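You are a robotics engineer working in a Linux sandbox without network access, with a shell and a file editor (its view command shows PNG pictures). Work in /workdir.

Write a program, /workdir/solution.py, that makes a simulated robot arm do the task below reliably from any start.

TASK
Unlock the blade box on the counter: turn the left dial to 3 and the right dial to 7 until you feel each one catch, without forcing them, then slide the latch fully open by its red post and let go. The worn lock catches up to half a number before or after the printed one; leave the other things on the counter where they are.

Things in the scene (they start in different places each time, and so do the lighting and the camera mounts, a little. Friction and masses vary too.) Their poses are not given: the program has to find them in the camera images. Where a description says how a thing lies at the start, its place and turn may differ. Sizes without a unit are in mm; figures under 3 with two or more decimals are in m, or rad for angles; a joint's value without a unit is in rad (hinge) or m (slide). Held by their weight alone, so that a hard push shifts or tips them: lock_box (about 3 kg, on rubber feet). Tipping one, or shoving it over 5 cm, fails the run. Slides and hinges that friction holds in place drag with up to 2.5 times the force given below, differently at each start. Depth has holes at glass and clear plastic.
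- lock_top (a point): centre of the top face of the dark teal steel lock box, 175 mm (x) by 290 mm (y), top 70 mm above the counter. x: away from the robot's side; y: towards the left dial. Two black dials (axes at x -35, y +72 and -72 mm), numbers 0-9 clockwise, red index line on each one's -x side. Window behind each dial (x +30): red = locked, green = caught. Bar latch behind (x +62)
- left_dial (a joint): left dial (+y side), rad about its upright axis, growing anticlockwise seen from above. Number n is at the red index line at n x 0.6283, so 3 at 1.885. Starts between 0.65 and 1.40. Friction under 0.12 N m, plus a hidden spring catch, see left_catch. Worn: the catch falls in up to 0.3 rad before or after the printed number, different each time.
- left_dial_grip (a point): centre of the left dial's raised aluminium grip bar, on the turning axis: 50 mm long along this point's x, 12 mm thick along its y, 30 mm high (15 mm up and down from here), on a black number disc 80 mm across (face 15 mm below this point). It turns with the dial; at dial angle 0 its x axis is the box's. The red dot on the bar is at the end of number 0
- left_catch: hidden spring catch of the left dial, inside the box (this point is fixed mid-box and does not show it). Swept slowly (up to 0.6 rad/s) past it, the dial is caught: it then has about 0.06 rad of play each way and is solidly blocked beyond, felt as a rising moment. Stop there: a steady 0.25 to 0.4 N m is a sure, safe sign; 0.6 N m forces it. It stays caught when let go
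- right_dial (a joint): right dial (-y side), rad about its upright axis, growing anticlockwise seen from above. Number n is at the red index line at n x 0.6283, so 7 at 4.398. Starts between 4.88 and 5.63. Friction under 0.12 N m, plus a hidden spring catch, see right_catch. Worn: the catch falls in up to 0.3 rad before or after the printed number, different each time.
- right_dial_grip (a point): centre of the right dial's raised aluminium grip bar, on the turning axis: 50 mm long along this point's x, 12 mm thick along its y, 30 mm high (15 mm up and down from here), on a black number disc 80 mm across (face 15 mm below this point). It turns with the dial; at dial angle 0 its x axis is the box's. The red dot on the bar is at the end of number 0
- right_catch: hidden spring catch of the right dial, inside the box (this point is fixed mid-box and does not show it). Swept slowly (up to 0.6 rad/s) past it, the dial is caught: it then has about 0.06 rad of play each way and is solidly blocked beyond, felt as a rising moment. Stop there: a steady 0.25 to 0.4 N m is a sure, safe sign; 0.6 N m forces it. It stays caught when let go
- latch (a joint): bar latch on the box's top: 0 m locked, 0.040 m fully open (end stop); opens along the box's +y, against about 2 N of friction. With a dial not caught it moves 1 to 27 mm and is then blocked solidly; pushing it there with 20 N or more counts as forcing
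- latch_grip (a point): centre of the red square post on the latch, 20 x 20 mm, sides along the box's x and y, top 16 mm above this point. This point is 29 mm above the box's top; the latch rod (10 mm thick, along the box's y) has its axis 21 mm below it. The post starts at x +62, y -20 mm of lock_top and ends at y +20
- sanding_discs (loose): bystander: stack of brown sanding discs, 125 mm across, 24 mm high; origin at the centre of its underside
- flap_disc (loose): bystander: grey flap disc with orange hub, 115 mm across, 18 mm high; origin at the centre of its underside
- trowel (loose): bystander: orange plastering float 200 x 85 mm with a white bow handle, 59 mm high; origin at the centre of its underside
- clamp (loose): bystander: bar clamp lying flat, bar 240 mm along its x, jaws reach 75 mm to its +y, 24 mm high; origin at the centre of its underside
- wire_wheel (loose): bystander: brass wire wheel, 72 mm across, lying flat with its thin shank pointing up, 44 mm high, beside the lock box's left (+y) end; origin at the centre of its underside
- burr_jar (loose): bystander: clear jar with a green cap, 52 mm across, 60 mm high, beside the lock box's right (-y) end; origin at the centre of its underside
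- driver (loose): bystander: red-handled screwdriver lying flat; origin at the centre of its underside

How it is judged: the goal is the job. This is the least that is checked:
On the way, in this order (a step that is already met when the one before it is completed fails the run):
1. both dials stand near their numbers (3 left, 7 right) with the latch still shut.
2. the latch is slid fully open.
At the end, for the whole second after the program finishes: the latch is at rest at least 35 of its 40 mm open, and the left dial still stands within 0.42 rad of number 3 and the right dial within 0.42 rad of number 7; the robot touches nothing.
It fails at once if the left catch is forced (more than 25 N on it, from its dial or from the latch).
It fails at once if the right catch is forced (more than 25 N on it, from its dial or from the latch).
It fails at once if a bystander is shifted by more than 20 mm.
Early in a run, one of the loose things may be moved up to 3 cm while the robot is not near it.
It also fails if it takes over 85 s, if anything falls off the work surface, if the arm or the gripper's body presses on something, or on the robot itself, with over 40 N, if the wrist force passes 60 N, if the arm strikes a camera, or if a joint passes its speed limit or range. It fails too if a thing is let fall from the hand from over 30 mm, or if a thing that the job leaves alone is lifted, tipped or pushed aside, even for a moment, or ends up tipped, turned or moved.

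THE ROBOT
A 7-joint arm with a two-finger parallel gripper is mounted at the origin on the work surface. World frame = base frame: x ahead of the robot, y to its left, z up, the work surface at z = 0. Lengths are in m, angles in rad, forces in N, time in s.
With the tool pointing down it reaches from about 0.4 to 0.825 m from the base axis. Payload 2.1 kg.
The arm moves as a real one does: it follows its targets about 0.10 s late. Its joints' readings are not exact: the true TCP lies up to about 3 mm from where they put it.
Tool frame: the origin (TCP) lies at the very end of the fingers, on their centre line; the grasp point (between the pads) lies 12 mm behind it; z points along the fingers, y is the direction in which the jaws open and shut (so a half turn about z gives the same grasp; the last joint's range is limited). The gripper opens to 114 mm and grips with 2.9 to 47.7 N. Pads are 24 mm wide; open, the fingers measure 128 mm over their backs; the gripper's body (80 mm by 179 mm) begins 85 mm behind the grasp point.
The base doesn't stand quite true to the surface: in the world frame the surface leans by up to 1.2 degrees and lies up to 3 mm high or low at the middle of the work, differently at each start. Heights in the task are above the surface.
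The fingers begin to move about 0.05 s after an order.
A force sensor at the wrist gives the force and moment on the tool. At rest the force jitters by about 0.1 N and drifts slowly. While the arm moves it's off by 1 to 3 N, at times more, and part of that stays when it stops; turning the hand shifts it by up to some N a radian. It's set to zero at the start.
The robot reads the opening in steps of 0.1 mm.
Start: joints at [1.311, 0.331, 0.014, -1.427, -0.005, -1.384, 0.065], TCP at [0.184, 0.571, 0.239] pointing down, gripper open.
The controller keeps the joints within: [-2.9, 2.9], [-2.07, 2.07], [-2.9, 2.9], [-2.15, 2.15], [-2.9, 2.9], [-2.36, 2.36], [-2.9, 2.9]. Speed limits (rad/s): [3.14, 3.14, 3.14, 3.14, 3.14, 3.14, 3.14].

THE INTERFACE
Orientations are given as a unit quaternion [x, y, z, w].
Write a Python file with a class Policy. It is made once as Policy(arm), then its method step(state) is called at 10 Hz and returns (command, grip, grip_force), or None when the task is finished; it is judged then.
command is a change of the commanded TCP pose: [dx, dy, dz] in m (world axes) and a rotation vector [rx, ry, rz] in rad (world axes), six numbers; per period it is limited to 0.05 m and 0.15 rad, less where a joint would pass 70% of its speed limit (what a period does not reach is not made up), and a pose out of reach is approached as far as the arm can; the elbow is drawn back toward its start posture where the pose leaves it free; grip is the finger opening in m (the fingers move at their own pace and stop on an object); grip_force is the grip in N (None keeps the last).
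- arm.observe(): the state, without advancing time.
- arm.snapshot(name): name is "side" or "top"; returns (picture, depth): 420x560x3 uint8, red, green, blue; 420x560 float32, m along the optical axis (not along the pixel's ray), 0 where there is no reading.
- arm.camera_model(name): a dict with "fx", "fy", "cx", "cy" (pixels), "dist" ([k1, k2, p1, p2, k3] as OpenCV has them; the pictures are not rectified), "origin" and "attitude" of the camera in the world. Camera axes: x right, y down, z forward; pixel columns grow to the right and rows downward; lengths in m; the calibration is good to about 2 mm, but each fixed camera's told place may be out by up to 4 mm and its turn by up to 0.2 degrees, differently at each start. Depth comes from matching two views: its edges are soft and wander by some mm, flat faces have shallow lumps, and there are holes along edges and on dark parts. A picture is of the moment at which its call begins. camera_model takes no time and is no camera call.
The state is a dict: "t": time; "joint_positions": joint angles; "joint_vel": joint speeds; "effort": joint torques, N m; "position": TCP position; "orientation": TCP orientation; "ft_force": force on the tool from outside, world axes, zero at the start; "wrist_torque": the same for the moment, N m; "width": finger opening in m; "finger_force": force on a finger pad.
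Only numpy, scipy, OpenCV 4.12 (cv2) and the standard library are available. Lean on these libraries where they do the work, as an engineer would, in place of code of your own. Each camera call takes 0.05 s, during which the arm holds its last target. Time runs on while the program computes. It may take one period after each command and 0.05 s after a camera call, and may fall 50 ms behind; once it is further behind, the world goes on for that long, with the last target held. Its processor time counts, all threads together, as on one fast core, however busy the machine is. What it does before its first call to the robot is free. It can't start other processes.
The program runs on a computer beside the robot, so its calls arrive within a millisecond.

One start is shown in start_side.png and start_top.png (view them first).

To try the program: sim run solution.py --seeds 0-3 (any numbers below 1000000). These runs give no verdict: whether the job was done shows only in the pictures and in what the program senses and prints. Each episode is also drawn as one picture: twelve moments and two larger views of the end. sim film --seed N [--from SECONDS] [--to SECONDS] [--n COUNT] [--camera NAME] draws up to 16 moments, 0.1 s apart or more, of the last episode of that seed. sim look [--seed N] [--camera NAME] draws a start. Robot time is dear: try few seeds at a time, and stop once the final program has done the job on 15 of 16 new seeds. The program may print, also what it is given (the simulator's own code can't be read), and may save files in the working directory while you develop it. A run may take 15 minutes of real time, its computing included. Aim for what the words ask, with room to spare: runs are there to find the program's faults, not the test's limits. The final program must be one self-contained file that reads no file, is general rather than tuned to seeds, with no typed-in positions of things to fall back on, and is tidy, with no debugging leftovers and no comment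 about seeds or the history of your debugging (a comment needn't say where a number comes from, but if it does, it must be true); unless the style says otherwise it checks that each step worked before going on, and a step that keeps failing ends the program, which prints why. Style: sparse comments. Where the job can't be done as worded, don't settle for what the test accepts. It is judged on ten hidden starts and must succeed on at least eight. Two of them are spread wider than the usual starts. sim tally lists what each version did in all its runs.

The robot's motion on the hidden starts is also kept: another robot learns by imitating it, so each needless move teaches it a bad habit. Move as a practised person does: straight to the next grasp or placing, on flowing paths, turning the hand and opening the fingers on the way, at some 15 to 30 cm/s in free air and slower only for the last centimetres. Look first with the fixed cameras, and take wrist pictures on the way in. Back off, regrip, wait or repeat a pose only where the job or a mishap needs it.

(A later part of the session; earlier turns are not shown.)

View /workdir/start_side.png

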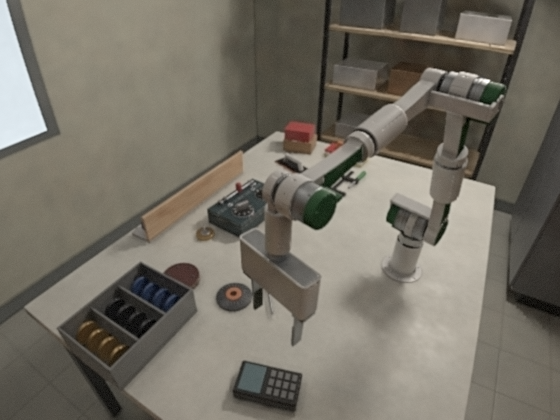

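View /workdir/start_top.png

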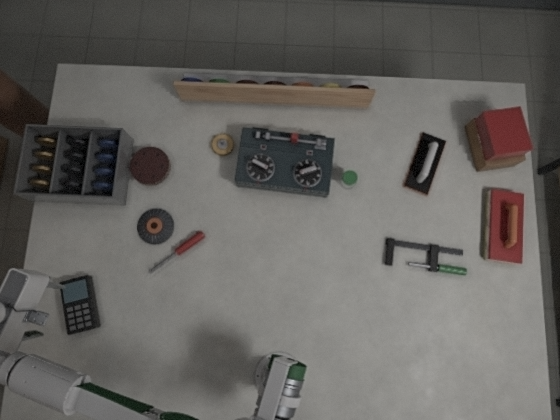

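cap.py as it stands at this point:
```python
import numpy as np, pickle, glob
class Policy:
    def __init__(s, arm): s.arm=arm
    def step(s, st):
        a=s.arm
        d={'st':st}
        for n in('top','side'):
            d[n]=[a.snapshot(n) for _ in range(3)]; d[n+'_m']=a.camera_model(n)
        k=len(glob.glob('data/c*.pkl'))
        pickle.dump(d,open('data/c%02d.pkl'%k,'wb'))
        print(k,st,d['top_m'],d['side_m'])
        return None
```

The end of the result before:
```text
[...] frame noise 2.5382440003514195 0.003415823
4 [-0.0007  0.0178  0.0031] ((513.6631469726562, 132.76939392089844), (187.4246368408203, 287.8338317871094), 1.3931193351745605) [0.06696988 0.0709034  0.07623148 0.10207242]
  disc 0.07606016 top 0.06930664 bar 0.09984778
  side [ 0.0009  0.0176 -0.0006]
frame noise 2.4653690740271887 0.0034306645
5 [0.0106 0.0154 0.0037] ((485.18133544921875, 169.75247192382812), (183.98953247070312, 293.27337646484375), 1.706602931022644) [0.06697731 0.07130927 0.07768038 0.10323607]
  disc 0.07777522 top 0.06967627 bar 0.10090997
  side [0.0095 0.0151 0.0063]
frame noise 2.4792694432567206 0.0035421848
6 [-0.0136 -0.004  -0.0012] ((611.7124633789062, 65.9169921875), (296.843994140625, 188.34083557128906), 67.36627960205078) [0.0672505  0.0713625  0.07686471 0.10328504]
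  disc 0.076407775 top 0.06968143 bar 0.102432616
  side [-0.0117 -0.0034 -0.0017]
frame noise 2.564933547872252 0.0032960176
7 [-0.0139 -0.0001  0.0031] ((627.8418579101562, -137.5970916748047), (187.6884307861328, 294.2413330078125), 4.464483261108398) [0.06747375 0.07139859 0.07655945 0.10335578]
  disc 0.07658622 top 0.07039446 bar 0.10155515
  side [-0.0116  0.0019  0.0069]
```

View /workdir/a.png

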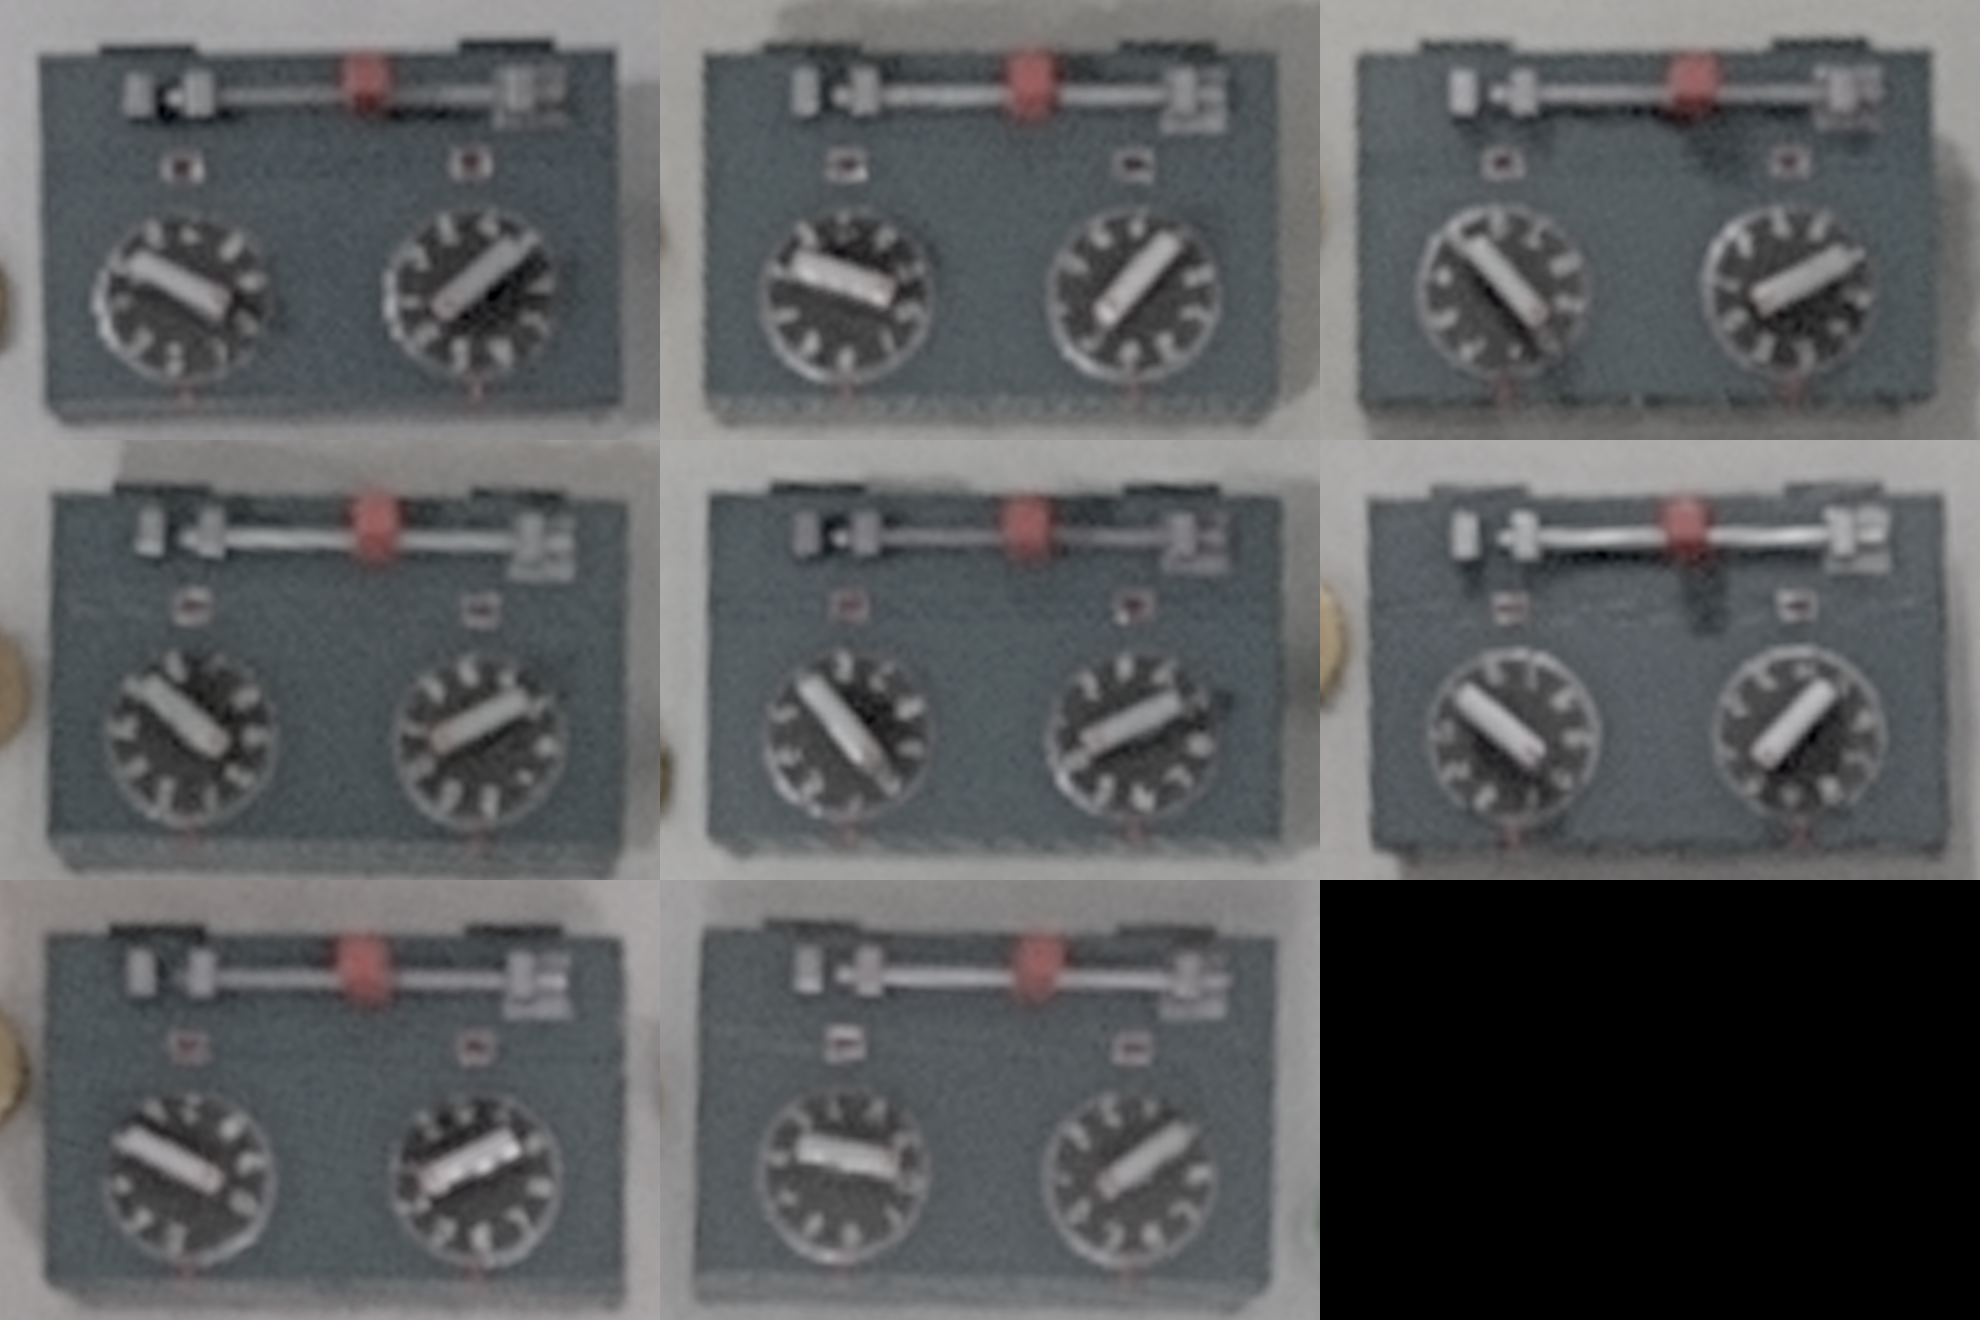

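```bash
cd /workdir; cat > head.py <<'E'
"""Unlock the blade box: feel each dial into its catch, then slide the latch open."""
import itertools

import cv2
import numpy as np
from scipy.spatial.transform import Rotation

cv2.setNumThreads(1)

DT = 0.1

# Box frame: origin on the counter under the centre of the box, z along the counter's normal.
BOX_SIZE = np.array([0.175, 0.290])
BOX_TOP, DISC_TOP, BAR_TOP, POST_TOP = 0.070, 0.078, 0.108, 0.115
RIM_RADIUS = 0.042
POST = np.array([0.062, -0.020])
LATCH_TRAVEL = 0.040
NUMBER = 2 * np.pi / 10
DIALS = {
    "left": dict(axis=np.array([-0.035, 0.072]), start=1.025, goal=3 * NUMBER, sense=1),
    "right": dict(axis=np.array([-0.035, -0.072]), start=5.255, goal=7 * NUMBER, sense=-1),
}


class Failure(Exception):
    pass


def turn2(angle):
    c, s = np.cos(angle), np.sin(angle)
    return np.array([[c, -s], [s, c]])


def grid(xs, ys):
    return np.stack(np.meshgrid(xs, ys, indexing="ij"), -1)


def span(half, step):
    n = int(round(half / step))
    return np.arange(-n, n + 1) * step


class View:
    """Averaged pictures and one depth map from a fixed camera."""

    def __init__(self, arm, name, frames):
        shots = [arm.snapshot(name) for _ in range(frames)]
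        self.colour = np.mean([s[0] for s in shots], 0, dtype=np.float32)
        self.grey = self.colour.mean(2)
        self.depth = shots[0][1]
        model = arm.camera_model(name)
        self.K = np.array([[model["fx"], 0, model["cx"]], [0, model["fy"], model["cy"]], [0, 0, 1]])
        self.dist = np.asarray(model["dist"], float)
        self.origin = np.asarray(model["origin"], float)
        self.R = Rotation.from_quat(model["attitude"]).as_matrix()

    def cloud(self, stride):
        v, u = np.nonzero(self.depth[::stride, ::stride] > 0)
        v, u = v * stride, u * stride
        rays = cv2.undistortPoints(np.c_[u, v].astype(np.float32)[:, None], self.K, self.dist)[:, 0]
        return (np.c_[rays, np.ones(len(u))] * self.depth[v, u, None]) @ self.R.T + self.origin

    def sample(self, image, points):
        """Image values at a 2-D array of world points."""
        local = (points - self.origin) @ self.R
        xy = local[..., :2] / local[..., 2:]
        r2 = (xy ** 2).sum(-1, keepdims=True)
        uv = xy * (1 + self.dist[0] * r2 + self.dist[1] * r2 ** 2) * self.K[0, 0] + self.K[:2, 2]
        return cv2.remap(image, uv.astype(np.float32), None, cv2.INTER_CUBIC)


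class Box:
    """Pose of the lock box on the counter plane z = plane . (x, y, 1)."""

    def __init__(self, plane, centre, yaw):
        self.yaw = yaw
        self.origin = np.r_[centre, plane @ np.r_[centre, 1]]
        up = np.r_[-plane[:2], 1]
        up /= np.linalg.norm(up)
        left = np.cross(up, [np.cos(yaw), np.sin(yaw), 0])
        left /= np.linalg.norm(left)
        self.R = np.c_[np.cross(left, up), left, up]

    def point(self, xy, height):
        return self.origin + np.asarray(xy) @ self.R[:, :2].T + height * self.R[:, 2]

    def hand(self, angle):
        """Hand pointing down, its x axis at this angle from the box's."""
        return Rotation.from_matrix(self.R) * Rotation.from_euler("ZX", [angle, np.pi])


def fit_counter(points):
    points = points[(points[:, 0] > 0.2) & (points[:, 0] < 0.85) & (np.abs(points[:, 1]) < 0.55)]
    design = np.c_[points[:, :2], np.ones(len(points))]
    plane = np.zeros(3)
    for tolerance in (0.025, 0.012, 0.006, 0.004):
        near = np.abs(design @ plane - points[:, 2]) < tolerance
        plane = np.linalg.lstsq(design[near], points[near, 2], rcond=None)[0]
    return plane


def rough_box(points, plane):
    """Match the box's outline to everything that stands as high as its top."""
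    cell, corner, shape = 0.005, np.array([0.1, -0.7]), (190, 280)
    height = points[:, 2] - points[:, :2] @ plane[:2] - plane[2]
    high = points[(height > BOX_TOP - 0.015) & (height < POST_TOP + 0.01)]
    index = np.round((high[:, :2] - corner) / cell).astype(int)
    index = index[((index >= 0) & (index < shape)).all(1)]
    raised = np.zeros(shape, np.float32)
    raised[index[:, 0], index[:, 1]] = 1
    raised = cv2.morphologyEx(raised, cv2.MORPH_CLOSE, np.ones((3, 3)))
    offsets = grid(span(0.2, cell), span(0.2, cell))
    best = (-np.inf, None, None)
    for yaw in span(1.5, 0.06):
        outside = (np.abs(offsets @ turn2(yaw)) - BOX_SIZE / 2).max(-1)
        inner, border = outside < 0, (outside > 0.005) & (outside < 0.025)
        template = (inner / inner.sum() - 0.7 * border / border.sum()).astype(np.float32)
        score = cv2.filter2D(raised, -1, template, borderType=cv2.BORDER_CONSTANT)
        peak = np.unravel_index(score.argmax(), shape)
        if score[peak] > best[0]:
            best = (score[peak], corner + cell * np.array(peak), yaw)
    if best[0] < 0.6:
        raise Failure("the lock box is not in view")
    return Box(plane, best[1], best[2])


def find_rim(view, box, axis):
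    """Centre, in box coordinates, of the bright rim around a dial."""
    step, search = 0.0005, 0.016
    reach = RIM_RADIUS + 0.01
    patch = grid(span(reach + search, step), span(reach + search, step)) + axis
    grey = np.log(np.maximum(view.sample(view.grey, box.point(patch, DISC_TOP - 0.003)), 5))
    ridge = np.clip(cv2.GaussianBlur(grey, (0, 0), 2) - cv2.GaussianBlur(grey, (0, 0), 7), -0.1, 0.1)
    off = (np.linalg.norm(grid(span(reach, step), span(reach, step)), axis=-1) - RIM_RADIUS) / 0.003
    template = ((1 - off ** 2) * np.exp(-off ** 2 / 2)).astype(np.float32)
    score = cv2.matchTemplate(ridge, template, cv2.TM_CCORR)
    return axis + step * np.array(np.unravel_index(score.argmax(), score.shape)) - search


def find_bar(view, box, axis, near):
    """Angle of a dial's grip bar, taken within a quarter turn of `near`."""
    step, search, reach = 0.001, 0.003, 0.028
    patch = grid(span(reach + search, step), span(reach + search, step)) + axis
    grey = view.sample(view.grey, box.point(patch, BAR_TOP))
    grey = np.minimum(grey, np.percentile(grey, 92))
    offsets = grid(span(reach, step), span(reach, step))
    angles = near + span(np.pi / 2, 0.015)
    scores = []
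    for angle in angles:
        along, across = np.moveaxis(np.abs(offsets @ turn2(angle)), -1, 0)
        length = np.clip((0.024 - along) / 0.003, 0, 1)
        bar = length * np.clip((0.0075 - across) / 0.003, 0, 1)
        flank = length * np.clip((0.014 - across) / 0.003, 0, 1) - bar
        template = (bar / bar.sum() - flank / flank.sum()).astype(np.float32)
        scores.append(cv2.matchTemplate(grey, template, cv2.TM_CCORR).max())
    return angles[np.argmax(scores)]


def find_post(view, box):
    """Centre, in box coordinates, of the red post's top."""
    step = 0.001
    patch = grid(span(0.025, step), span(0.05, step)) + [POST[0], 0]
    red, green, blue = np.moveaxis(view.sample(view.colour, box.point(patch, POST_TOP)), -1, 0)
    redness = cv2.blur(red - (green + blue) / 2, (19, 19))
    if redness.max() < 15:
        raise Failure("the latch's red post is not in view")
    return patch[redness > 0.95 * redness.max()].mean(0)


def survey(view):
    """The box's pose, the angle of each dial and the place of the post."""
    points = view.cloud(2)
    plane = fit_counter(points)
    box = rough_box(points, plane)
    left, right = (find_rim(view, box, dial["axis"]) for dial in DIALS.values())
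    apart = DIALS["left"]["axis"] - DIALS["right"]["axis"]
    if abs(np.linalg.norm(left - right) - np.linalg.norm(apart)) > 0.006:
        raise Failure("the two dials were not found on the box")
    twist = np.arctan2(right[0] - left[0], left[1] - right[1])
    centre = (left + right) / 2 - turn2(twist) @ (DIALS["left"]["axis"] - apart / 2)
    box = Box(plane, box.point(centre, 0)[:2], box.yaw + twist)
    angles = {name: find_bar(view, box, dial["axis"], dial["start"]) for name, dial in DIALS.items()}
    return box, angles, find_post(view, box)
E
cat > t.py <<'E'
import pickle,time,glob
from head import *
out=[]
for f in sorted(glob.glob('data/c*.pkl')):
    d=pickle.load(open(f,'rb'))
    class A:
        i=0
        def snapshot(s,n): s.i+=1; return d[n][s.i-1]
        def camera_model(s,n): return d[n+'_m']
    t=time.process_time();v=View(A(),'top',2);b,a,p=survey(v);t=time.process_time()-t
    print(round(t,3),b.origin.round(4),round(b.yaw,3),np.round(list(a.values()),3),(p*1e3).round(1),[((find_rim(v,b,x['axis'])-x['axis'])*1e3).round(1) for x in DIALS.values()])
    im=np.clip(v.sample(v.colour,b.point(grid(-span(.11,.0005),-span(.165,.0005)),BAR_TOP))*1.4,0,255).astype('u1')[...,::-1].copy()
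    px=lambda q:(int(round((.165-q[1])*2000)),int(round((.11-q[0])*2000)))
    for n,x in DIALS.items():
        cv2.polylines(im,[np.array([px(x['axis']+turn2(a[n])@np.array(c)*1e-3) for c in[(25,6),(25,-6),(-25,-6),(-25,6)]])],True,(0,255,0))
    cv2.rectangle(im,px(POST+.01),px(POST-.01),(0,255,0))
    out.append(im)
out.append(out[0]*0)
cv2.imwrite('a.png',np.vstack([np.hstack(out[i:i+3]) for i in(0,3,6)]))
E
OMP_NUM_THREADS=1 OPENBLAS_NUM_THREADS=1 python3 t.py
```

View /workdir/a.png

```text
2.057 [ 0.5468  0.0401 -0.0055] -0.096 [1.115 5.405] [ 61.1 -20.4] [array([0., 0.]), array([0., 0.])]
2.178 [ 0.5605 -0.0868  0.0031] -0.286 [1.25  5.555] [ 58.6 -20.4] [array([ 0. , -0.5]), array([0., 0.])]
1.861 [ 0.5363 -0.0106  0.0007] 0.395 [0.71 5.18] [ 60.4 -19.5] [array([0., 0.]), array([0., 0.])]
1.879 [ 0.61    0.12   -0.0051] 0.088 [0.89  5.195] [ 58.4 -19.8] [array([0., 0.]), array([0., 0.])]
1.914 [0.5112 0.1331 0.0055] 0.017 [0.68 5.15] [ 59.8 -19.5] [array([ 0. , -0.5]), array([0. , 0.5])]
2.068 [0.4832 0.1686 0.0056] 0.038 [0.86  5.525] [ 59.9 -20.1] [array([ 0. , -0.5]), array([0., 0.])]
2.023 [ 0.6072  0.0662 -0.0022] -0.399 [1.1  5.15] [ 59.  -20.4] [array([ 0. , -0.5]), array([0., 0.])]
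2.062 [ 0.6243 -0.1363  0.0021] 0.06 [1.4   5.345] [ 58.6 -19.1] [array([ 0. , -0.5]), array([0., 0.])]
```

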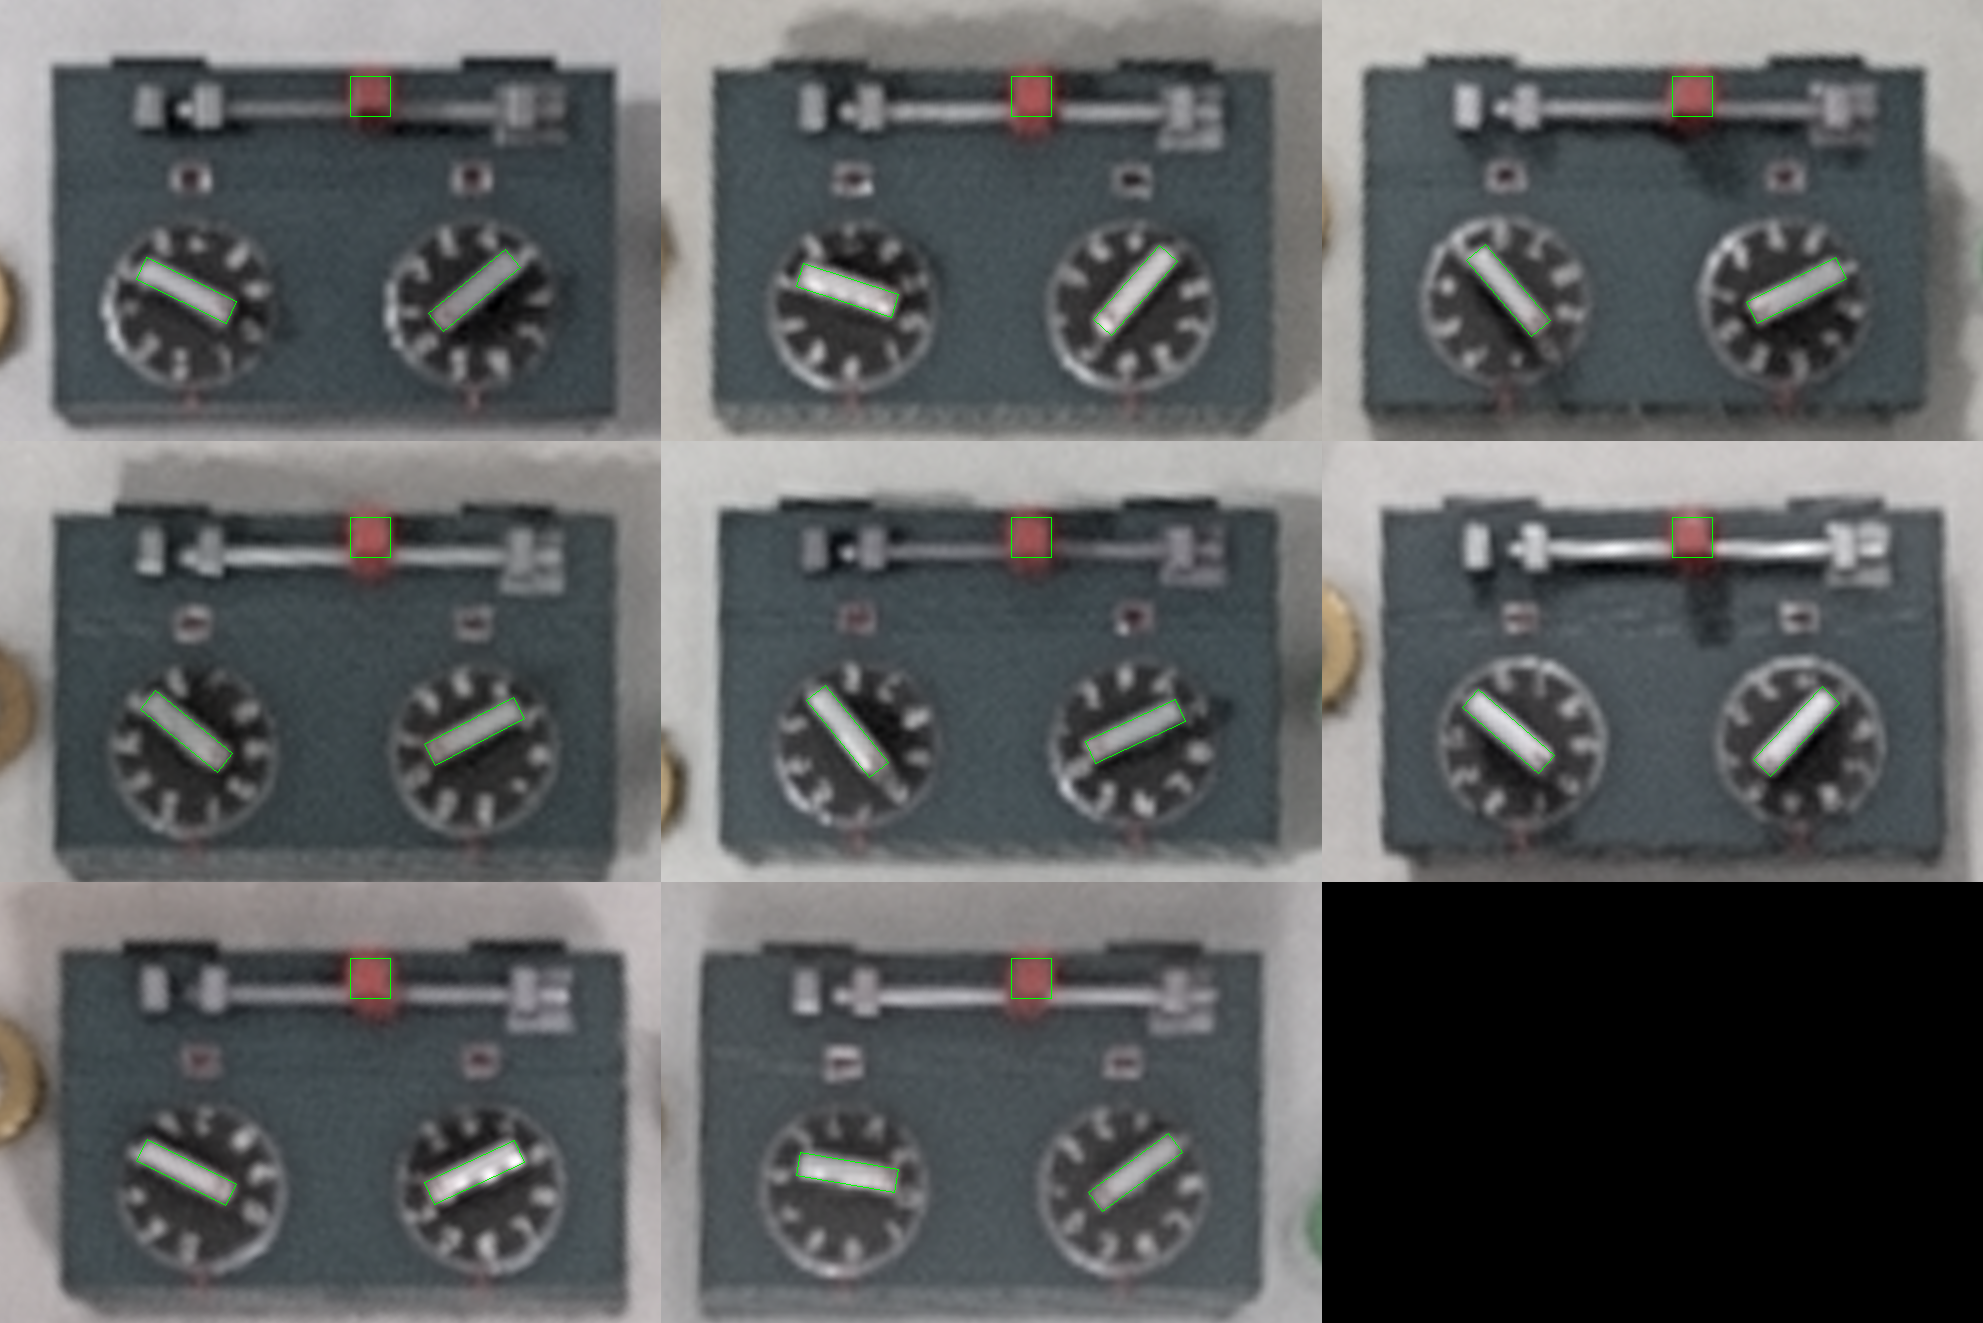

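```bash
cd /workdir; python3 - <<'E'
s=open('head.py').read()
a=s.index('def rough_box');b=s.index('def find_rim')
s=s[:a]+'''def outline_template(yaw):
    offsets = grid(span(0.2, CELL), span(0.2, CELL))
    outside = (np.abs(offsets @ turn2(yaw)) - BOX_SIZE / 2).max(-1)
    inner = np.clip(0.5 - outside / CELL, 0, 1)
    border = np.clip(3.5 - outside / CELL, 0, 1) - inner
    return (inner / inner.sum() - 0.7 * border / border.sum()).astype(np.float32)


def bar_template(angle):
    offsets = grid(span(0.028, 0.001), span(0.028, 0.001))
    along, across = np.moveaxis(np.abs(offsets @ turn2(angle)), -1, 0)
    length = np.clip((0.024 - along) / 0.003, 0, 1)
    bar = length * np.clip((0.0075 - across) / 0.003, 0, 1)
    flank = length * np.clip((0.014 - across) / 0.003, 0, 1) - bar
    return (bar / bar.sum() - flank / flank.sum()).astype(np.float32).ravel()


CELL = 0.008
OUTLINES = [(yaw, outline_template(yaw)) for yaw in span(1.5, 0.075)]
BAR_ANGLES = np.arange(0, np.pi, 0.01)
BARS = np.array([bar_template(angle) for angle in BAR_ANGLES])


def rough_box(points, plane):
    """Match the box's outline to everything that stands as high as its top."""
    corner, shape = np.array([0.15, -0.6]), (100, 150)
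    height = points[:, 2] - points[:, :2] @ plane[:2] - plane[2]
    high = points[(height > BOX_TOP - 0.015) & (height < POST_TOP + 0.01)]
    index = np.round((high[:, :2] - corner) / CELL).astype(int)
    index = index[((index >= 0) & (index < shape)).all(1)]
    raised = np.zeros(shape, np.float32)
    raised[index[:, 0], index[:, 1]] = 1
    best = (-np.inf, None, None)
    for yaw, template in OUTLINES:
        score = cv2.filter2D(raised, -1, template, borderType=cv2.BORDER_CONSTANT)
        peak = np.unravel_index(score.argmax(), shape)
        if score[peak] > best[0]:
            best = (score[peak], corner + CELL * np.array(peak), yaw)
    if best[0] < 0.55:
        raise Failure("the lock box is not in view")
    return Box(plane, best[1], best[2])


'''+s[b:]
a=s.index('    step, search, reach = 0.001');b=s.index('def find_post')
s=s[:a]+'''    patch = grid(span(0.031, 0.001), span(0.031, 0.001)) + axis
    grey = view.sample(view.grey, box.point(patch, BAR_TOP))
    grey = np.minimum(grey, np.percentile(grey, 92))
    shifted = np.lib.stride_tricks.sliding_window_view(grey, (57, 57)).reshape(-1, BARS.shape[1])
    return near + half_turns(BAR_ANGLES[(shifted @ BARS.T).max(0).argmax()] - near)


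'''+s[b:]
s=s.replace('''def grid(''','''def half_turns(angle):
    """The angle less whole half turns, in [-pi/2, pi/2)."""
    return (angle + np.pi / 2) % np.pi - np.pi / 2


def grid(''')
s=s.replace("step, search = 0.0005, 0.016","step, search = 0.0007, 0.0175").replace("(0, 0), 2)","(0, 0), 1.5)").replace("(0, 0), 7)","(0, 0), 5)").replace("reach = RIM_RADIUS + 0.01\n","reach = RIM_RADIUS + 0.0105\n")
open('head.py','w').write(s)
E
OMP_NUM_THREADS=1 OPENBLAS_NUM_THREADS=1 python3 t.py;OMP_NUM_THREADS=1 OPENBLAS_NUM_THREADS=1 python3 -m cProfile -s tottime t.py | sed -n 9,25p
```

```text
0.406 [ 0.5469  0.0404 -0.0055] -0.094 [1.11  5.402] [ 61.1 -20.6] [array([0., 0.]), array([ 0. , -0.7])]
0.364 [ 0.5608 -0.0872  0.0031] -0.285 [1.26  5.552] [ 58.2 -20.1] [array([0., 0.]), array([0. , 0.7])]
0.361 [ 0.5364 -0.0106  0.0007] 0.394 [0.72  5.172] [ 60.3 -19.4] [array([0., 0.]), array([0., 0.])]
0.381 [ 0.6098  0.1201 -0.0051] 0.09 [0.89  5.192] [ 58.4 -20. ] [array([0., 0.]), array([0., 0.])]
0.364 [0.5114 0.1332 0.0055] 0.02 [0.67  5.152] [ 59.5 -19.9] [array([ 0. , -0.7]), array([0. , 0.7])]
0.348 [0.4832 0.1682 0.0056] 0.036 [0.87  5.532] [ 60.  -19.5] [array([0., 0.]), array([0. , 0.7])]
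0.376 [ 0.6072  0.066  -0.0022] -0.399 [1.11  5.142] [ 59.  -20.2] [array([0., 0.]), array([0., 0.])]
0.369 [ 0.6245 -0.1363  0.0021] 0.06 [1.39  5.342] [ 58.6 -19.1] [array([0., 0.]), array([0., 0.])]
         562445 function calls (547694 primitive calls) in 4.918 seconds

   Ordered by: internal time

   ncalls  tottime  percall  cumtime  percall filename:lineno(function)
      328    2.131    0.006    2.131    0.006 {filter2D}
       64    0.303    0.005    0.522    0.008 head.py:68(sample)
       32    0.263    0.008    0.263    0.008 {matchTemplate}
     1083    0.198    0.000    0.198    0.000 {method 'reduce' of 'numpy.ufunc' objects}
       72    0.168    0.002    0.168    0.002 head.py:89(point)
        1    0.122    0.122    0.122    0.122 {imwrite}
       64    0.108    0.002    0.108    0.002 {remap}
      363    0.074    0.000    0.074    0.000 {built-in method marshal.loads}
    64/61    0.064    0.001    0.070    0.001 {built-in method _imp.create_dynamic}
        8    0.055    0.007    0.055    0.007 {undistortPoints}
        8    0.042    0.005    0.042    0.005 {built-in method _pickle.load}
      315    0.041    0.000    0.114    0.000 head.py:115(bar_template)
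```

```bash
cd /workdir; cat > exp_tail.py <<'E'

def ease(u):
    u = np.clip(u, 0, 1)
    return u * u * (3 - 2 * u)

class Policy:
    def __init__(self, arm):
        self.arm = arm; self.script=self.run(); self.tag=''; self.f0=np.zeros(3); self.m0=0
    def step(self, state):
        self.state=state
        r=next(self.script,None)
        if r is not None:
            p,a=self.meas()
            print('%5.2f %-5s'%(state['t'],self.tag),'cmd',np.round(self.p*1e3,1),'%.3f'%self.a,'err',np.round((p-self.p)*1e3,1),'%.3f'%(a-self.a),'F',np.round(self.force(),1),'M %.3f'%self.moment(),'w %.1f ff %.1f q7 %.2f'%(state['width']*1e3,state['finger_force'],state['joint_positions'][6]))
        return r
    def meas(self):
        b=self.box; x=b.R.T@Rotation.from_quat(self.state['orientation']).as_matrix()[:,0]
        return b.R.T@(self.state['position']-b.origin), np.arctan2(x[1],x[0])
    def force(self): return self.box.R.T@self.state['ft_force']-self.f0
    def moment(self): return self.box.R[:,2]@self.state['wrist_torque']-self.m0
    def send(self,p,a,w,f):
        rot=self.box.hand(a)
        c=np.r_[self.box.R@(p-self.p),(rot*self.rot.inv()).as_rotvec()]
        self.p,self.a,self.rot=np.array(p),a,rot
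        return c,w,f
    def run(self):
        self.box,ang,post=survey(View(self.arm,'top',2))
        print(self.box.origin,self.box.yaw,ang)
        self.p,self.a=self.meas(); self.rot=Rotation.from_quat(self.state['orientation'])
        d=DIALS['left']; goal=np.r_[d['axis'],DISC_TOP+.010]; p0,a0=self.p,self.a
        self.tag='fly'
        for t in np.arange(.1,3.71,.1):
            s=ease(t/3.0)
            p=p0+(goal-p0)*s; p[2]=p0[2]+(.135-p0[2])*ease(t/3.0)+(goal[2]-.135)*ease((t-2.6)/1.1)
            yield self.send(p,a0+(ang['left']-a0)*s,.045,12)
        for i in range(3): yield self.send(self.p,self.a,.045,12)
        self.f0=self.force(); self.m0=self.moment()
        self.tag='close'
        for i in range(18):
            f=self.force(); f[2]=0
            yield self.send(self.p+(f*.00006 if i>9 else 0),self.a,0,12)
        self.tag='turn'
        while self.a<2.35 and self.moment()>-.3:
            f=self.force(); f[2]=0
            yield self.send(self.p+f*.00006,self.a+.025,0,12)
        self.tag='hold'
        for i in range(8): yield self.send(self.p,self.a,0,12)
        self.tag='open'
        for i in range(6): yield self.send(self.p,self.a,.045,12)
E
cat head.py exp_tail.py > exp.py; sim run exp.py --seeds 0
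```

```text
seed 0: ran (12.01 s, 0.11 s of it while the program computed)
  peaks (forces smoothed over 0.04 s; joint_speed as a share of its limit): {'wrist_N': 16.55, 'joint_speed': 0.3}
  printed:
    [ 0.56079882 -0.08722985  0.00311371] -0.28534647808893776 {'left': np.float64(1.26), 'right': np.float64(5.551592653589793)}
     0.00 fly   cmd [-550.1  528.   226.9] 1.546 err [-1.7  1.5  0.3] 0.001 F [0. 0. 0.] M -0.006 w 113.5 ff 0.0 q7 0.07
     0.31 fly   cmd [-545.2  523.7  226. ] 1.544 err [-6.4  6.5  2.1] 0.004 F [-0.7 -0.   0.3] M -0.004 w 110.6 ff 0.0 q7 0.07
     0.41 fly   cmd [-537.3  516.7  224.6] 1.539 err [-12.7  11.9   4.3] 0.009 F [-1.1 -0.1  0.3] M -0.011 w 98.9 ff 0.0 q7 0.06
     0.51 fly   cmd [-526.7  507.3  222.7] 1.533 err [-17.3  16.    4.7] 0.012 F [-1.1  0.5 -0.1] M 0.006 w 85.7 ff 0.0 q7 0.06
     0.61 fly   cmd [-513.5  495.6  220.3] 1.526 err [-20.9  19.8   5.1] 0.014 F [-1.1  0.2  0.1] M -0.013 w 72.1 ff 0.0 q7 0.05
     0.71 fly   cmd [-498.1  481.9  217.6] 1.517 err [-24.6  23.5   5.6] 0.015 F [-1.5 -0.4  0.4] M -0.003 w 58.7 ff 0.0 q7 0.03
     0.81 fly   cmd [-480.5  466.4  214.5] 1.508 err [-28.1  26.9   6.3] 0.017 F [-1.4 -0.5 -0.3] M 0.004 w 47.5 ff 0.0 q7 0.01
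     0.91 fly   cmd [-461.2  449.3  211. ] 1.497 err [-31.6  30.3   7. ] 0.019 F [-0.4 -0.5 -1.1] M -0.002 w 45.3 ff 0.0 q7 -0.01
     1.01 fly   cmd [-440.2  430.7  207.3] 1.485 err [-34.8  33.3   7.8] 0.021 F [ 0.2  0.9 -0.5] M -0.008 w 45.0 ff 0.0 q7 -0.04
     1.11 fly   cmd [-417.8  410.9  203.3] 1.473 err [-37.6  35.9   8.4] 0.023 F [-0.3  0.9 -0.4] M 0.008 w 45.0 ff 0.0 q7 -0.07
     1.21 fly   cmd [-394.3  390.1  199.1] 1.460 err [-40.   38.1   8.9] 0.026 F [ 0.5  1.8 -0.5] M -0.008 w 45.0 ff 0.0 q7 -0.11
     1.31 fly   cmd [-369.9  368.5  194.7] 1.446 err [-41.9  39.9   9.3] 0.028 F [-2.3  0.3 -0.9] M 0.003 w 45.0 ff 0.0 q7 -0.15
     1.41 fly   cmd [-344.8  346.2  190.2] 1.432 err [-43.4  41.3   9.7] 0.029 F [-0.9  1.3 -0.8] M -0.006 w 45.0 ff 0.0 q7 -0.20
     1.51 fly   cmd [-319.2  323.6  185.7] 1.418 err [-44.5  42.3   9.9] 0.029 F [ 0.7  0.9 -0.6] M -0.010 w 45.0 ff 0.0 q7 -0.25
     1.61 fly   cmd [-293.4  300.8  181.1] 1.404 err [-45.2  43.   10. ] 0.030 F [-0.5  1.9  0.8] M 0.003 w 45.0 ff 0.0 q7 -0.30
     1.71 fly   cmd [-267.6  277.9  176.5] 1.389 err [-45.4  43.2  10.1] 0.030 F [ 0.7  1.  -0.4] M 0.010 w 45.0 ff 0.0 q7 -0.36
     1.81 fly   cmd [-242.   255.3  171.9] 1.375 err [-45.3  43.   10.2] 0.030 F [-0.6  0.9 -1.4] M -0.007 w 45.0 ff 0.0 q7 -0.42
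     1.91 fly   cmd [-216.9  233.1  167.4] 1.361 err [-44.6  42.4  11.4] 0.029 F [ 0.9 -0.1  0.2] M -0.014 w 45.0 ff 0.0 q7 -0.49
     2.01 fly   cmd [-192.5  211.4  163.1] 1.348 err [-43.6  41.5  11.4] 0.029 F [ 1.  -0.3  0.3] M 0.001 w 45.0 ff 0.0 q7 -0.55
     2.11 fly   cmd [-169.   190.6  158.9] 1.334 err [-43.4  38.8   9.7] 0.027 F [0.1 0.5 0.1] M -0.012 w 45.0 ff 0.0 q7 -0.62
     2.21 fly   cmd [-146.6  170.8  154.9] 1.322 err [-42.9  36.    8.6] 0.026 F [-1.7 -0.8  0. ] M 0.003 w 45.0 ff 0.0 q7 -0.68
     2.31 fly   cmd [-125.7  152.3  151.2] 1.310 err [-40.5  34.1   8.2] 0.025 F [-0.2  1.1  1.4] M -0.011 w 45.0 ff 0.0 q7 -0.75
     2.41 fly   cmd [-106.3  135.1  147.7] 1.300 err [-37.4  31.9   7.7] 0.023 F [ 1.   0.3 -0.4] M -0.002 w 45.0 ff 0.0 q7 -0.80
     2.51 fly   cmd [-88.7 119.6 144.6] 1.290 err [-34.2  29.1   7.2] 0.021 F [-0.4 -1.2 -1. ] M -0.002 w 45.0 ff 0.0 q7 -0.85
     2.61 fly   cmd [-73.3 105.9 141.8] 1.281 err [-30.5  25.6   6.6] 0.019 F [ 0.2 -0.4 -0.5] M -0.016 w 45.0 ff 0.0 q7 -0.90
     2.71 fly   cmd [-60.1  94.2 139.5] 1.274 err [-26.1  20.7   6. ] 0.014 F [-0.   0.8 -1.2] M -0.003 w 45.0 ff 0.0 q7 -0.94
     2.81 fly   cmd [-49.5  84.8 136.5] 1.268 err [-21.   14.8   6.4] 0.008 F [ 0.7  0.  -0.7] M -0.003 w 45.0 ff 0.0 q7 -0.97
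     2.91 fly   cmd [-41.6  77.8 132.1] 1.264 err [-15.9   9.9   8.4] 0.005 F [ 1.1 -0.3 -0.3] M -0.007 w 45.0 ff 0.0 q7 -1.00
     3.01 fly   cmd [-36.7  73.5 126.7] 1.261 err [-10.4   5.   10.6] 0.002 F [-0.4 -1.5  0.1] M -0.005 w 45.0 ff 0.0 q7 -1.02
     3.11 fly   cmd [-35.   72.  120.9] 1.260 err [-4.2  0.2 12.1] -0.002 F [ 1.   0.7 -0.2] M -0.007 w 45.0 ff 0.0 q7 -1.03
     3.21 fly   cmd [-35.   72.  114.7] 1.260 err [ 0.7 -2.3 12.5] -0.004 F [ 0.3 -0.7 -0.2] M -0.011 w 45.0 ff 0.0 q7 -1.03
     3.31 fly   cmd [-35.   72.  108.3] 1.260 err [ 4.4 -1.6 14.1] -0.003 F [ 1.  -0.5 -0.1] M -0.005 w 45.0 ff 0.0 q7 -1.03
     3.41 fly   cmd [-35.   72.  102.1] 1.260 err [ 5.1 -0.5 14.1] -0.000 F [-0.3 -0.4  0.2] M -0.002 w 45.0 ff 0.0 q7 -1.03
     3.51 fly   cmd [-35.   72.   96.6] 1.260 err [ 4.1  1.1 12.6] 0.003 F [ 0.6  0.7 -0.6] M -0.009 w 45.0 ff 0.0 q7 -1.03
     3.61 fly   cmd [-35.   72.   92.1] 1.260 err [ 3.7  0.6 10.5] 0.002 F [ 0.2  0.1 -1.3] M -0.006 w 45.0 ff 0.0 q7 -1.03
     3.71 fly   cmd [-35.   72.   89.1] 1.260 err [ 3.6 -0.2  7.9] 0.000 F [ 0.5 -0.4 -0.1] M -0.007 w 45.0 ff 0.0 q7 -1.03
     3.81 fly   cmd [-35.  72.  88.] 1.260 err [ 3.5 -0.6  4.5] -0.001 F [ 0.6 -0.2 -0.4] M -0.016 w 45.0 ff 0.0 q7 -1.03
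     3.91 fly   cmd [-35.  72.  88.] 1.260 err [ 3.5 -1.   1.7] -0.001 F [ 0.6  0.2 -0.4] M -0.005 w 45.0 ff 0.0 q7 -1.02
     4.01 fly   cmd [-35.  72.  88.] 1.260 err [ 3.5 -1.3  0.2] -0.002 F [0.1 0.5 0. ] M -0.011 w 45.0 ff 0.0 q7 -1.02
     4.11 fly   cmd [-35.  72.  88.] 1.260 err [ 3.4 -1.4 -0.8] -0.002 F [0.4 0.3 0.1] M 0.002 w 45.0 ff 0.0 q7 -1.02
     4.21 close cmd [-35.  72.  88.] 1.260 err [ 3.2 -1.5 -1.5] -0.002 F [0. 0. 0.] M 0.000 w 45.0 ff 0.0 q7 -1.01
     4.31 close cmd [-35.  72.  88.] 1.260 err [ 3.3 -1.5 -1.1] -0.002 F [ 0.2 -0.1 -0.3] M -0.004 w 42.1 ff 0.0 q7 -1.01
     4.41 close cmd [-35.  72.  88.] 1.260 err [ 3.4 -1.4 -0.6] -0.002 F [-0.3 -0.1 -0.3] M 0.019 w 30.3 ff 0.0 q7 -1.01
     4.51 close cmd [-35.  72.  88.] 1.260 err [ 2.7 -1.1 -0.2] -0.002 F [-0.2  1.5 -0.4] M 0.070 w 17.1 ff 0.0 q7 -1.01
     4.61 close cmd [-35.  72.  88.] 1.260 err [ 0.1 -1.1 -0.2] -0.002 F [-2.9  0.4  1.4] M 0.014 w 12.0 ff 12.0 q7 -1.00
     4.71 close cmd [-35.  72.  88.] 1.260 err [ 0.1 -1.2 -0.2] -0.003 F [-4.4  0.1  1.9] M 0.025 w 12.0 ff 12.0 q7 -1.00
     4.81 close cmd [-35.  72.  88.] 1.260 err [ 0.2 -1.1 -0.2] -0.003 F [-5.8 -0.1  2.4] M 0.015 w 12.0 ff 12.0 q7 -1.00
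     4.91 close cmd [-35.  72.  88.] 1.260 err [ 0.2 -1.1 -0.2] -0.003 F [-5.6  0.1  2.3] M 0.017 w 12.0 ff 12.0 q7 -1.00
     5.01 close cmd [-35.  72.  88.] 1.260 err [ 0.2 -1.1 -0.2] -0.003 F [-5.7  0.1  2.4] M 0.012 w 12.0 ff 12.0 q7 -1.00
     5.11 close cmd [-35.  72.  88.] 1.260 err [ 0.2 -1.1 -0.2] -0.003 F [-5.7 -0.   2.5] M 0.001 w 12.0 ff 12.0 q7 -0.99
     5.21 close cmd [-35.3  72.   88. ] 1.260 err [ 0.5 -1.1 -0.2] -0.003 F [-5.7  0.   2.3] M 0.014 w 12.0 ff 12.0 q7 -0.99
     5.31 close cmd [-35.7  72.   88. ] 1.260 err [ 0.9 -1.1 -0.2] -0.003 F [-5.5  0.   2.1] M 0.001 w 12.0 ff 12.0 q7 -0.99
     5.41 close cmd [-36.  72.  88.] 1.260 err [ 1.2 -1.1 -0.2] -0.003 F [-5.2  0.2  1.9] M 0.030 w 12.0 ff 12.0 q7 -0.99
     5.51 close cmd [-36.3  72.   88. ] 1.260 err [ 1.5 -1.1 -0.2] -0.002 F [-5.2  0.   1.9] M 0.015 w 12.0 ff 12.0 q7 -0.99
     5.61 close cmd [-36.6  72.   88. ] 1.260 err [ 1.8 -1.2 -0.2] -0.002 F [-5.1  0.2  1.7] M 0.017 w 12.0 ff 12.0 q7 -0.98
     5.71 close cmd [-36.9  72.   88. ] 1.260 err [ 2.1 -1.1 -0.2] -0.002 F [-4.7  0.   1.4] M 0.015 w 12.0 ff 12.0 q7 -0.98
     5.81 close cmd [-37.2  72.1  88. ] 1.260 err [ 2.4 -1.1 -0.2] -0.001 F [-5.   0.4  1.2] M -0.010 w 12.0 ff 12.0 q7 -0.98
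     5.91 close cmd [-37.5  72.1  88. ] 1.260 err [ 2.7 -1.2 -0.2] -0.001 F [-4.9  0.3  1. ] M 0.022 w 12.0 ff 12.0 q7 -0.98
     6.01 turn  cmd [-37.8  72.1  88. ] 1.285 err [ 3.  -1.2 -0.2] -0.026 F [-4.9  0.4  0.7] M 0.014 w 12.0 ff 12.0 q7 -0.98
     6.11 turn  cmd [-38.   72.1  88. ] 1.310 err [ 3.3 -1.2 -0.1] -0.051 F [-4.7  0.4  0.2] M 0.004 w 12.0 ff 12.0 q7 -0.98
     6.21 turn  cmd [-38.3  72.1  88. ] 1.335 err [ 3.6 -1.2 -0.1] -0.056 F [-4.6  0.1 -0.1] M -0.171 w 12.0 ff 12.0 q7 -0.99
     6.31 turn  cmd [-38.6  72.1  88. ] 1.360 err [ 3.7 -1.2 -0.1] -0.055 F [-4.8  0.3 -0.9] M -0.170 w 12.0 ff 12.0 q7 -1.02
     6.41 turn  cmd [-38.8  72.2  88. ] 1.385 err [ 3.9 -1.2 -0.1] -0.053 F [-4.   0.6 -1.5] M -0.166 w 12.0 ff 12.0 q7 -1.04
     6.51 turn  cmd [-39.1  72.2  88. ] 1.410 err [ 4.1 -1.2 -0.1] -0.052 F [-4.4  0.2 -2.2] M -0.149 w 12.0 ff 12.0 q7 -1.07
     6.61 turn  cmd [-39.3  72.2  88. ] 1.435 err [ 4.2 -1.2 -0.1] -0.051 F [-3.4  0.7 -2.9] M -0.130 w 12.0 ff 12.0 q7 -1.09
     6.71 turn  cmd [-39.5  72.3  88. ] 1.460 err [ 4.3 -1.3 -0.1] -0.050 F [-2.2  1.2 -3.5] M -0.137 w 12.0 ff 12.0 q7 -1.11
     6.81 turn  cmd [-39.6  72.3  88. ] 1.485 err [ 4.3 -1.3 -0.1] -0.050 F [-2.2  0.5 -4.6] M -0.113 w 12.0 ff 12.0 q7 -1.14
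     6.91 turn  cmd [-39.7  72.4  88. ] 1.510 err [ 4.4 -1.4 -0.1] -0.050 F [-2.3  1.1 -4.2] M -0.119 w 12.0 ff 12.0 q7 -1.16
     7.01 turn  cmd [-39.8  72.4  88. ] 1.535 err [ 4.4 -1.4 -0.1] -0.050 F [-1.3  0.6 -5.9] M -0.125 w 12.0 ff 12.0 q7 -1.18
     7.11 turn  cmd [-39.9  72.5  88. ] 1.560 err [ 4.4 -1.5 -0. ] -0.050 F [-1.1  1.2 -6.4] M -0.139 w 12.0 ff 12.0 q7 -1.21
     7.21 turn  cmd [-39.9  72.6  88. ] 1.585 err [ 4.3 -1.5 -0. ] -0.050 F [-0.5  1.1 -7.3] M -0.149 w 12.0 ff 12.0 q7 -1.23
     7.31 turn  cmd [-39.9  72.6  88. ] 1.610 err [ 4.3 -1.6 -0. ] -0.051 F [ 0.2  0.7 -8. ] M -0.161 w 12.0 ff 12.0 q7 -1.25
     7.41 turn  cmd [-39.9  72.7  88. ] 1.635 err [ 4.2 -1.7 -0. ] -0.051 F [-0.3  0.8 -8.1] M -0.188 w 12.0 ff 12.0 q7 -1.27
     7.51 turn  cmd [-39.9  72.7  88. ] 1.660 err [ 4.1 -1.6 -0. ] -0.050 F [-0.1  0.9 -8.6] M -0.173 w 12.0 ff 12.0 q7 -1.30
     7.61 turn  cmd [-39.9  72.8  88. ] 1.685 err [ 4.  -1.7 -0. ] -0.049 F [ 0.   0.5 -9.2] M -0.125 w 12.0 ff 12.0 q7 -1.32
     7.71 turn  cmd [-39.9  72.8  88. ] 1.710 err [ 4.  -1.7  0. ] -0.049 F [-0.2  0.6 -9.4] M -0.089 w 12.0 ff 12.0 q7 -1.35
     7.81 turn  cmd [-39.9  72.8  88. ] 1.735 err [ 3.9 -1.8 -0. ] -0.049 F [ 0.2  0.4 -9.7] M -0.085 w 12.0 ff 12.0 q7 -1.37
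     7.91 turn  cmd [-39.9  72.9  88. ] 1.760 err [ 3.8 -1.8  0. ] -0.049 F [-0.1  0.5 -9.4] M -0.101 w 12.0 ff 12.0 q7 -1.39
     8.01 turn  cmd [-39.9  72.8  88. ] 1.785 err [ 3.8 -1.7  0. ] -0.050 F [ -0.2  -0.6 -10.1] M -0.095 w 12.0 ff 12.0 q7 -1.42
     8.11 turn  cmd [-39.9  72.8  88. ] 1.810 err [ 3.7 -1.7  0. ] -0.050 F [  0.   -0.3 -10.1] M -0.101 w 12.0 ff 12.0 q7 -1.44
     8.21 turn  cmd [-40.   72.8  88. ] 1.835 err [ 3.7 -1.7  0. ] -0.049 F [ -0.8  -0.6 -10.2] M -0.065 w 12.0 ff 12.0 q7 -1.47
     8.31 turn  cmd [-40.   72.7  88. ] 1.860 err [ 3.6 -1.6  0. ] -0.049 F [ -0.4  -0.9 -10.7] M -0.052 w 12.0 ff 12.0 q7 -1.49
     8.41 turn  cmd [-40.   72.7  88. ] 1.885 err [ 3.6 -1.6 -0. ] -0.048 F [ -0.4  -0.9 -11.1] M 0.018 w 12.0 ff 12.0 q7 -1.51
     8.51 turn  cmd [-40.1  72.6  88. ] 1.910 err [ 3.5 -1.6  0. ] -0.040 F [ -0.5  -0.4 -11.6] M 0.051 w 12.0 ff 12.0 q7 -1.55
     8.61 turn  cmd [-40.1  72.6  88. ] 1.935 err [ 3.5 -1.6  0.1] -0.053 F [ -0.3  -1.1 -12.2] M -0.056 w 12.0 ff 12.0 q7 -1.56
     8.71 turn  cmd [-40.1  72.5  88. ] 1.960 err [ 3.5 -1.5  0.1] -0.053 F [ -0.4  -1.  -11.5] M -0.086 w 12.0 ff 12.0 q7 -1.58
     8.81 turn  cmd [-40.1  72.5  88. ] 1.985 err [ 3.4 -1.6  0.1] -0.052 F [ -0.4  -0.6 -12.5] M -0.098 w 12.0 ff 12.0 q7 -1.61
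     8.91 turn  cmd [-40.1  72.4  88. ] 2.010 err [ 3.4 -1.5  0. ] -0.051 F [ -0.5  -1.1 -12.3] M -0.090 w 12.0 ff 12.0 q7 -1.63
     9.01 turn  cmd [-40.2  72.3  88. ] 2.035 err [ 3.4 -1.4  0.1] -0.051 F [ -0.7  -1.1 -12.2] M -0.080 w 12.0 ff 12.0 q7 -1.66
     9.11 turn  cmd [-40.3  72.3  88. ] 2.060 err [ 3.3 -1.4  0. ] -0.050 F [ -1.   -1.2 -13.1] M -0.091 w 12.0 ff 12.0 q7 -1.68
     9.21 turn  cmd [-40.3  72.2  88. ] 2.085 err [ 3.4 -1.3  0.1] -0.054 F [ -1.   -1.2 -13.1] M -0.238 w 12.0 ff 12.0 q7 -1.71
     9.31 hold  cmd [-40.3  72.2  88. ] 2.085 err [ 3.3 -1.3  0.2] -0.030 F [ -1.   -0.9 -13. ] M -0.322 w 12.2 ff 12.2 q7 -1.73
     9.41 hold  cmd [-40.3  72.2  88. ] 2.085 err [ 3.3 -1.3  0.2] -0.011 F [ -1.4  -0.4 -12.9] M -0.377 w 12.5 ff 12.4 q7 -1.75
     9.51 hold  cmd [-40.3  72.2  88. ] 2.085 err [ 3.3 -1.3  0.2] -0.006 F [ -1.2  -0.4 -13.3] M -0.387 w 12.6 ff 12.5 q7 -1.75
     9.61 hold  cmd [-40.3  72.2  88. ] 2.085 err [ 3.3 -1.3  0.2] -0.004 F [ -1.   -0.5 -13.2] M -0.379 w 12.6 ff 12.5 q7 -1.75
     9.71 hold  cmd [-40.3  72.2  88. ] 2.085 err [ 3.3 -1.3  0.2] -0.002 F [ -1.3  -0.5 -14.2] M -0.336 w 12.6 ff 12.4 q7 -1.76
     9.81 hold  cmd [-40.3  72.2  88. ] 2.085 err [ 3.3 -1.3  0.2] -0.002 F [ -1.1  -0.7 -14.6] M -0.365 w 12.6 ff 12.5 q7 -1.76
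     9.91 hold  cmd [-40.3  72.2  88. ] 2.085 err [ 3.3 -1.3  0.2] -0.002 F [ -1.1  -0.7 -15.1] M -0.346 w 12.6 ff 12.5 q7 -1.76
    10.01 hold  cmd [-40.3  72.2  88. ] 2.085 err [ 3.4 -1.3  0.3] -0.002 F [ -1.   -0.8 -15.6] M -0.354 w 12.6 ff 12.5 q7 -1.76
    10.11 open  cmd [-40.3  72.2  88. ] 2.085 err [ 3.3 -1.3  0.3] -0.002 F [ -0.7  -0.7 -16.2] M -0.357 w 12.6 ff 12.5 q7 -1.76
    10.21 open  cmd [-40.3  72.2  88. ] 2.085 err [ 3.5 -1.7  2.7] 0.011 F [-2.1 -1.1  0.9] M 0.023 w 15.5 ff 0.0 q7 -1.77
    10.31 open  cmd [-40.3  72.2  88. ] 2.085 err [6.8 0.7 4.1] 0.011 F [-1.  -0.5  0.5] M 0.021 w 27.3 ff 0.0 q7 -1.77
    10.41 open  cmd [-40.3  72.2  88. ] 2.085 err [ 5.5 -0.1  4.1] 0.007 F [-1.9 -0.4  0.5] M 0.006 w 40.3 ff 0.0 q7 -1.77
    10.51 open  cmd [-40.3  72.2  88. ] 2.085 err [ 4.7 -0.6  4.1] 0.004 F [-1.3 -0.6  0.3] M 0.016 w 44.4 ff 0.0 q7 -1.76
    10.61 open  cmd [-40.3  72.2  88. ] 2.085 err [ 5.4 -0.6  3.5] 0.002 F [-1.3 -0.8  0.1] M 0.029 w 44.9 ff 0.0 q7 -1.76
seed 0 drawn, picture: /workdir/pics/film_9_0.png
1 run
```

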